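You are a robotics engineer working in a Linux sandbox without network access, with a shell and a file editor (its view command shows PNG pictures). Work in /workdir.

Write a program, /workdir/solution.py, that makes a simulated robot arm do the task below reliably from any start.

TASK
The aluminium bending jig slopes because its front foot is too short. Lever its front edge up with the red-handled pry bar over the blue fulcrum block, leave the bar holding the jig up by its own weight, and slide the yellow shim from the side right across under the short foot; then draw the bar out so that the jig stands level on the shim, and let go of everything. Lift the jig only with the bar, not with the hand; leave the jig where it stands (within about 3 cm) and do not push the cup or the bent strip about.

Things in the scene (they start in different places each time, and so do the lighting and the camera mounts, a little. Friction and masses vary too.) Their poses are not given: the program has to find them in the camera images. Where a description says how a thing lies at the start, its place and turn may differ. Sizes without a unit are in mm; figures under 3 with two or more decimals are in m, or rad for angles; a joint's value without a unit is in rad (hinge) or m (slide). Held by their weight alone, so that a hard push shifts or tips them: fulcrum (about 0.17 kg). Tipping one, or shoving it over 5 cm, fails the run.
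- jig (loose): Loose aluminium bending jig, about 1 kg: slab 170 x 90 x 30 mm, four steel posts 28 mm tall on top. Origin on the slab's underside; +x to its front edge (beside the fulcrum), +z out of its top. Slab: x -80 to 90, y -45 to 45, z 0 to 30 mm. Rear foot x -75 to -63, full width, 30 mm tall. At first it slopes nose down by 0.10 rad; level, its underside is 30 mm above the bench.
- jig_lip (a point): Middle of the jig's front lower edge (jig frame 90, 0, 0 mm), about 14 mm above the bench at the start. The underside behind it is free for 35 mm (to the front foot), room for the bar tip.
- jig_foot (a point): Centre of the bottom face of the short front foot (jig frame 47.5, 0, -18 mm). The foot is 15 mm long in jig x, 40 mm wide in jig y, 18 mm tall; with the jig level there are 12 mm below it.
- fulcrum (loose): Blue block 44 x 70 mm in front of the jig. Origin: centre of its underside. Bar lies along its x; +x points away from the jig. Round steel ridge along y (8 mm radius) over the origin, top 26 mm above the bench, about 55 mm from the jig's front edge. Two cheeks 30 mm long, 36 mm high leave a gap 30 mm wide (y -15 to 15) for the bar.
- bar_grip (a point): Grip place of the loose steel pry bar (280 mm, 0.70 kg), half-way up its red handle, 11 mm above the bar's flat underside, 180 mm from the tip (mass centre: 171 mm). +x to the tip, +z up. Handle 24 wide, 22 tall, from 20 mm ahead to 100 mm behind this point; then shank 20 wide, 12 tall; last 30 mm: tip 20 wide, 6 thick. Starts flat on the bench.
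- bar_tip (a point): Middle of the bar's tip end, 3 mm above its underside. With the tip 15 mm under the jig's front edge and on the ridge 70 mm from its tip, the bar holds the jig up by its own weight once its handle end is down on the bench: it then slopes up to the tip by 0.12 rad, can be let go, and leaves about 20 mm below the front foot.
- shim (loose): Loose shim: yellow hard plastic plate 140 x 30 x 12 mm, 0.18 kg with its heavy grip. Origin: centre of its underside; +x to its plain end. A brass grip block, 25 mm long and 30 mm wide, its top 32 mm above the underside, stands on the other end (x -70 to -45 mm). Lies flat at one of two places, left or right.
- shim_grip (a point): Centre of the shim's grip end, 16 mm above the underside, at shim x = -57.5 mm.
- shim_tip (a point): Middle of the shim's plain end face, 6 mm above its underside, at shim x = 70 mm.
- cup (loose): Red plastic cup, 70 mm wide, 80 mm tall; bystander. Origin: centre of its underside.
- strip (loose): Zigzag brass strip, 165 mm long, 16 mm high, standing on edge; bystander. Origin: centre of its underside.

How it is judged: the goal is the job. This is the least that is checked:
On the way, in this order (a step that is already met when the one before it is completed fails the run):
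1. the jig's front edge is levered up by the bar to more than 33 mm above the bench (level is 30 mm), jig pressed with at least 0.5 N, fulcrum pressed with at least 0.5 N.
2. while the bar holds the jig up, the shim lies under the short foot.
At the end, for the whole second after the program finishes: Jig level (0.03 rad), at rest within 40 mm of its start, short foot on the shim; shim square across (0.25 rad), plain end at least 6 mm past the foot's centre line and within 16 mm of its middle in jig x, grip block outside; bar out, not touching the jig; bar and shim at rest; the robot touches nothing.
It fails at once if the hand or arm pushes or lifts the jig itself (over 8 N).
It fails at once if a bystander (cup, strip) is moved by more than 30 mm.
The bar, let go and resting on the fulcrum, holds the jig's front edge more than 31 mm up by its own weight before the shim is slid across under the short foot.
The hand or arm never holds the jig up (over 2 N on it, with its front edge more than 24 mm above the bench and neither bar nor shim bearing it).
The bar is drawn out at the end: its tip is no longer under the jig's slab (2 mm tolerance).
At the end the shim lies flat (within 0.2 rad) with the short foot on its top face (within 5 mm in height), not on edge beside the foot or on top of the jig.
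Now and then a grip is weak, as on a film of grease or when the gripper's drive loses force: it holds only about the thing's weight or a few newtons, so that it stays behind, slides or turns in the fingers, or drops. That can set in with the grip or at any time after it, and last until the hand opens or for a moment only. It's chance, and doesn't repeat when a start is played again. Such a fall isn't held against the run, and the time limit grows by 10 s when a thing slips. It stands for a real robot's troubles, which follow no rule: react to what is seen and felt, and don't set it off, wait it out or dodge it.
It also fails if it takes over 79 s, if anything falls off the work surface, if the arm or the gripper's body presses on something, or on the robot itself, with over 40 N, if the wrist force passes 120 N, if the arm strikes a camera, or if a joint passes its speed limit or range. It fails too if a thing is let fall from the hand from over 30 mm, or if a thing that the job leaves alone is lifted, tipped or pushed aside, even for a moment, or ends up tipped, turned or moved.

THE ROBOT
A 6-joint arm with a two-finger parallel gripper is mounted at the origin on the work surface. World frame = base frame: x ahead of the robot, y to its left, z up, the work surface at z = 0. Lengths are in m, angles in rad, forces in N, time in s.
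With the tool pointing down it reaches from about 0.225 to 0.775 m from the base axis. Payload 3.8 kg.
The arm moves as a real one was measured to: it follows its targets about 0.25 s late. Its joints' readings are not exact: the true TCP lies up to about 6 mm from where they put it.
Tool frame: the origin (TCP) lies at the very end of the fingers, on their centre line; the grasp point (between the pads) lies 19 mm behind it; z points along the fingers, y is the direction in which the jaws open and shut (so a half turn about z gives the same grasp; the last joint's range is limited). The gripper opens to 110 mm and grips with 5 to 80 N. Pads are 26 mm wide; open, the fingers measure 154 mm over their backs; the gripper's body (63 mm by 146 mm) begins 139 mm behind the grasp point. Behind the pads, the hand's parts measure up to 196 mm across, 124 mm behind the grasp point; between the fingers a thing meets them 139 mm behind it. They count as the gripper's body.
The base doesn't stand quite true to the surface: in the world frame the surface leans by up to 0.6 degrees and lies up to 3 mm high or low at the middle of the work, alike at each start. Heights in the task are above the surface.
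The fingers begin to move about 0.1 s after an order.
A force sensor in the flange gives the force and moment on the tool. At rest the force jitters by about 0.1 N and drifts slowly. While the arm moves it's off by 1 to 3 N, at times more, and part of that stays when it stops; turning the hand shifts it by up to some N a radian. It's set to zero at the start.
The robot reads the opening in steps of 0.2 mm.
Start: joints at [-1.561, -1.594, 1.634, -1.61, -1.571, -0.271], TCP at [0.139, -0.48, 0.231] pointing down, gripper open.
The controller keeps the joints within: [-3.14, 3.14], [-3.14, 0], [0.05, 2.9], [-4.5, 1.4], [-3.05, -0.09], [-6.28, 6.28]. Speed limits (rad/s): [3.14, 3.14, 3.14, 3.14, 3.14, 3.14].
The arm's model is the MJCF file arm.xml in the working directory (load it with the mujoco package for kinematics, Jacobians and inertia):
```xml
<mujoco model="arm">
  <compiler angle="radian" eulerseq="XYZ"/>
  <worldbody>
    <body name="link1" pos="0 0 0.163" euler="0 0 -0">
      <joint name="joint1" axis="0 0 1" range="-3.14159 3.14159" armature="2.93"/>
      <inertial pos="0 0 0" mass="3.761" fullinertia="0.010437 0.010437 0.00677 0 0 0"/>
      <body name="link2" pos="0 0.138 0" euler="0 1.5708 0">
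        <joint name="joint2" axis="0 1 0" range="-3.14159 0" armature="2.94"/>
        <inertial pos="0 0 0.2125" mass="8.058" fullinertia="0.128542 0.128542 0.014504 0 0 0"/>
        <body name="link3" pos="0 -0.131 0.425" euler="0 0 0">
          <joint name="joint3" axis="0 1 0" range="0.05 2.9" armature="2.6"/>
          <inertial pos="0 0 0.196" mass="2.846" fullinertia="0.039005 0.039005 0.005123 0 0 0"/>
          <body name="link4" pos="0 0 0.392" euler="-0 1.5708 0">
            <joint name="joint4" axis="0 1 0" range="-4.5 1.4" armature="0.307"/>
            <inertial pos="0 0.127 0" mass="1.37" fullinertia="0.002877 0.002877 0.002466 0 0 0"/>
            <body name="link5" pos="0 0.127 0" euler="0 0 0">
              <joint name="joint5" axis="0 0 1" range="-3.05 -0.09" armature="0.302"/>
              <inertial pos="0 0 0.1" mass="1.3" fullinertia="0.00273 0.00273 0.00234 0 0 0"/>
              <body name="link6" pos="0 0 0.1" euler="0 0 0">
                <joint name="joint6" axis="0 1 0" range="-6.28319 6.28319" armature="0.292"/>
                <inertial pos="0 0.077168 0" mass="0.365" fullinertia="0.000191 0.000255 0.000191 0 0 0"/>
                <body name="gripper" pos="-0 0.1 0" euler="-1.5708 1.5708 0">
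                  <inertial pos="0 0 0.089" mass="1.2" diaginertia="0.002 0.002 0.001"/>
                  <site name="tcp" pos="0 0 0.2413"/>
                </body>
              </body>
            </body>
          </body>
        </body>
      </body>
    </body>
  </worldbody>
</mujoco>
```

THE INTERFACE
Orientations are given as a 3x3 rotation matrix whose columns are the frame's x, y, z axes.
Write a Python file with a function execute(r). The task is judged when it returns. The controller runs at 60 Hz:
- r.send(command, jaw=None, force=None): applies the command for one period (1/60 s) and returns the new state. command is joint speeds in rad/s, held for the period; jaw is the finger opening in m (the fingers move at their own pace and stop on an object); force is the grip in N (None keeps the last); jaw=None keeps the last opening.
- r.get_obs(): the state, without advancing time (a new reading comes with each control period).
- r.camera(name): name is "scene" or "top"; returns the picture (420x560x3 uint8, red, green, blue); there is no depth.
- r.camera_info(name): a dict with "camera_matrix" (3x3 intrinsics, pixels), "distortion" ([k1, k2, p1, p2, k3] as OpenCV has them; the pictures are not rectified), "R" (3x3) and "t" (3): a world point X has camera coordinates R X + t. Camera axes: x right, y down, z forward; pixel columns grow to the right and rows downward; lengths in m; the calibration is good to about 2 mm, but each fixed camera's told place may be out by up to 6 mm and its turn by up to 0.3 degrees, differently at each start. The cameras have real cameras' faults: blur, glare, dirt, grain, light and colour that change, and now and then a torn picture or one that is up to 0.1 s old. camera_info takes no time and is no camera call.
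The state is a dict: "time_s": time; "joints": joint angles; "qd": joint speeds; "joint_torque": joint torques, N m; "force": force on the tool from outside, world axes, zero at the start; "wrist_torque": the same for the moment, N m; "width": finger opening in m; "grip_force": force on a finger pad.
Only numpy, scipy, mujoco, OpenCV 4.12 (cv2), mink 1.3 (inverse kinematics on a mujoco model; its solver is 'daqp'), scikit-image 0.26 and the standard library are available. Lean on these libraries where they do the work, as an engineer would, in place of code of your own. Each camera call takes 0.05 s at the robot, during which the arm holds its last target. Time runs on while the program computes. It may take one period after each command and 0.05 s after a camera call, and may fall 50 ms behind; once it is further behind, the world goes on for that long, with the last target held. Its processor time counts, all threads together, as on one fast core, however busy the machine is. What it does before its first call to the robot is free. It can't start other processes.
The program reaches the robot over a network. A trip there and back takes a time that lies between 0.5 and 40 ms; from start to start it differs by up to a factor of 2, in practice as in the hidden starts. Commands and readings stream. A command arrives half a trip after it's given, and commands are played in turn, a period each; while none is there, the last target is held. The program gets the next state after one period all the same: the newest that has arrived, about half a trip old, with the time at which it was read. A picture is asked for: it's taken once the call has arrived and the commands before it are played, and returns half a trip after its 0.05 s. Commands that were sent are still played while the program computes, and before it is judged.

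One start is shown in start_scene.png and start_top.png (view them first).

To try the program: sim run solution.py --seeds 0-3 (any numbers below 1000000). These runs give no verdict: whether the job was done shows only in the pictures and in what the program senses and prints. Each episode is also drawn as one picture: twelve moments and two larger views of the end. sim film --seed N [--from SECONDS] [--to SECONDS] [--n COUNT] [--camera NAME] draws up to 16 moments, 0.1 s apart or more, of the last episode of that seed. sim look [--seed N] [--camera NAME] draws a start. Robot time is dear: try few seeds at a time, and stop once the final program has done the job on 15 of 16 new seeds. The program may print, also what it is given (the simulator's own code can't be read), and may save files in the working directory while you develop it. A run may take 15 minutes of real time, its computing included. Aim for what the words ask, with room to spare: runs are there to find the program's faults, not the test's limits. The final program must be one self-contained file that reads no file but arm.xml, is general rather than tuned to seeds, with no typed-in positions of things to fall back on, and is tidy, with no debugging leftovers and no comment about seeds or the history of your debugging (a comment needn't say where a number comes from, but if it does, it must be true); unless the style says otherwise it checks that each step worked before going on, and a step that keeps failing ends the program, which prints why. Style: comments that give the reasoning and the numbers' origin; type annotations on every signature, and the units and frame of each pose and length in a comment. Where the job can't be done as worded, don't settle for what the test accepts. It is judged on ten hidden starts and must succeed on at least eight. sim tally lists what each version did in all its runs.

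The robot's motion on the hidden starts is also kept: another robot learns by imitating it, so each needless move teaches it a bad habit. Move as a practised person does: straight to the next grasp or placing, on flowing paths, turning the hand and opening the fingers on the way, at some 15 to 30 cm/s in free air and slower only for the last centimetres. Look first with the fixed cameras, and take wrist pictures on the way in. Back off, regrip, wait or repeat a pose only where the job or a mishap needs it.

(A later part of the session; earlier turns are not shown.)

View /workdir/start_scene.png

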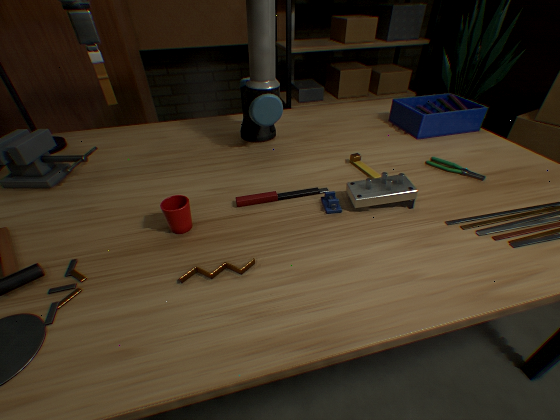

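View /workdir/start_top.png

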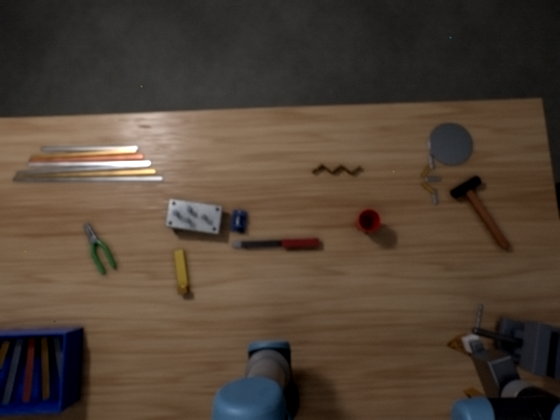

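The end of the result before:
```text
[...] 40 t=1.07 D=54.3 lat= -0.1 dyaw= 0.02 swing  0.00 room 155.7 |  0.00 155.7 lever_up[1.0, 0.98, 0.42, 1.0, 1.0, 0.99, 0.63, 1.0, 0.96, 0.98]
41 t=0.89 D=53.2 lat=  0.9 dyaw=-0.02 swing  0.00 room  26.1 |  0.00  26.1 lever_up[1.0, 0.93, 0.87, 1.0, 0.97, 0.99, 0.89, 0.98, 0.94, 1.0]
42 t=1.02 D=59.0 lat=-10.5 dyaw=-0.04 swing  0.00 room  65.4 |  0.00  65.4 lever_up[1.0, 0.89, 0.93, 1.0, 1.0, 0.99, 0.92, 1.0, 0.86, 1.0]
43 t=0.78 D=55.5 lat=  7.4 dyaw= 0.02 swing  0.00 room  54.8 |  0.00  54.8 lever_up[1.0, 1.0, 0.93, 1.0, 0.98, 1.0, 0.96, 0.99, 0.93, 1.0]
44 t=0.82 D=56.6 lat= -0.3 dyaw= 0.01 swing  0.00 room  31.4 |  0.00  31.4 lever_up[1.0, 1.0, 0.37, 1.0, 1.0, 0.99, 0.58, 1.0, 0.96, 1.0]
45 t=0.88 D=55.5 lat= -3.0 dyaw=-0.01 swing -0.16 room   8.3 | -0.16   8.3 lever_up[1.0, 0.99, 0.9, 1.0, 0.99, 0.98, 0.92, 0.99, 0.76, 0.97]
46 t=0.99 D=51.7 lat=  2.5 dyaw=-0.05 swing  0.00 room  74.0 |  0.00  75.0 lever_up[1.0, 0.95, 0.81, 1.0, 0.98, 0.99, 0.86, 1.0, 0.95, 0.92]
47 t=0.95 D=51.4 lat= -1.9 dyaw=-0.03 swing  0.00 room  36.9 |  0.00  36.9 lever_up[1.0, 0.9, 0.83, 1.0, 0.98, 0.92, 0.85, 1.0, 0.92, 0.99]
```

View /workdir/pics/o0.png

View /workdir/pics/o1.png

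View /workdir/pics/o2.png

View /workdir/pics/o3.png

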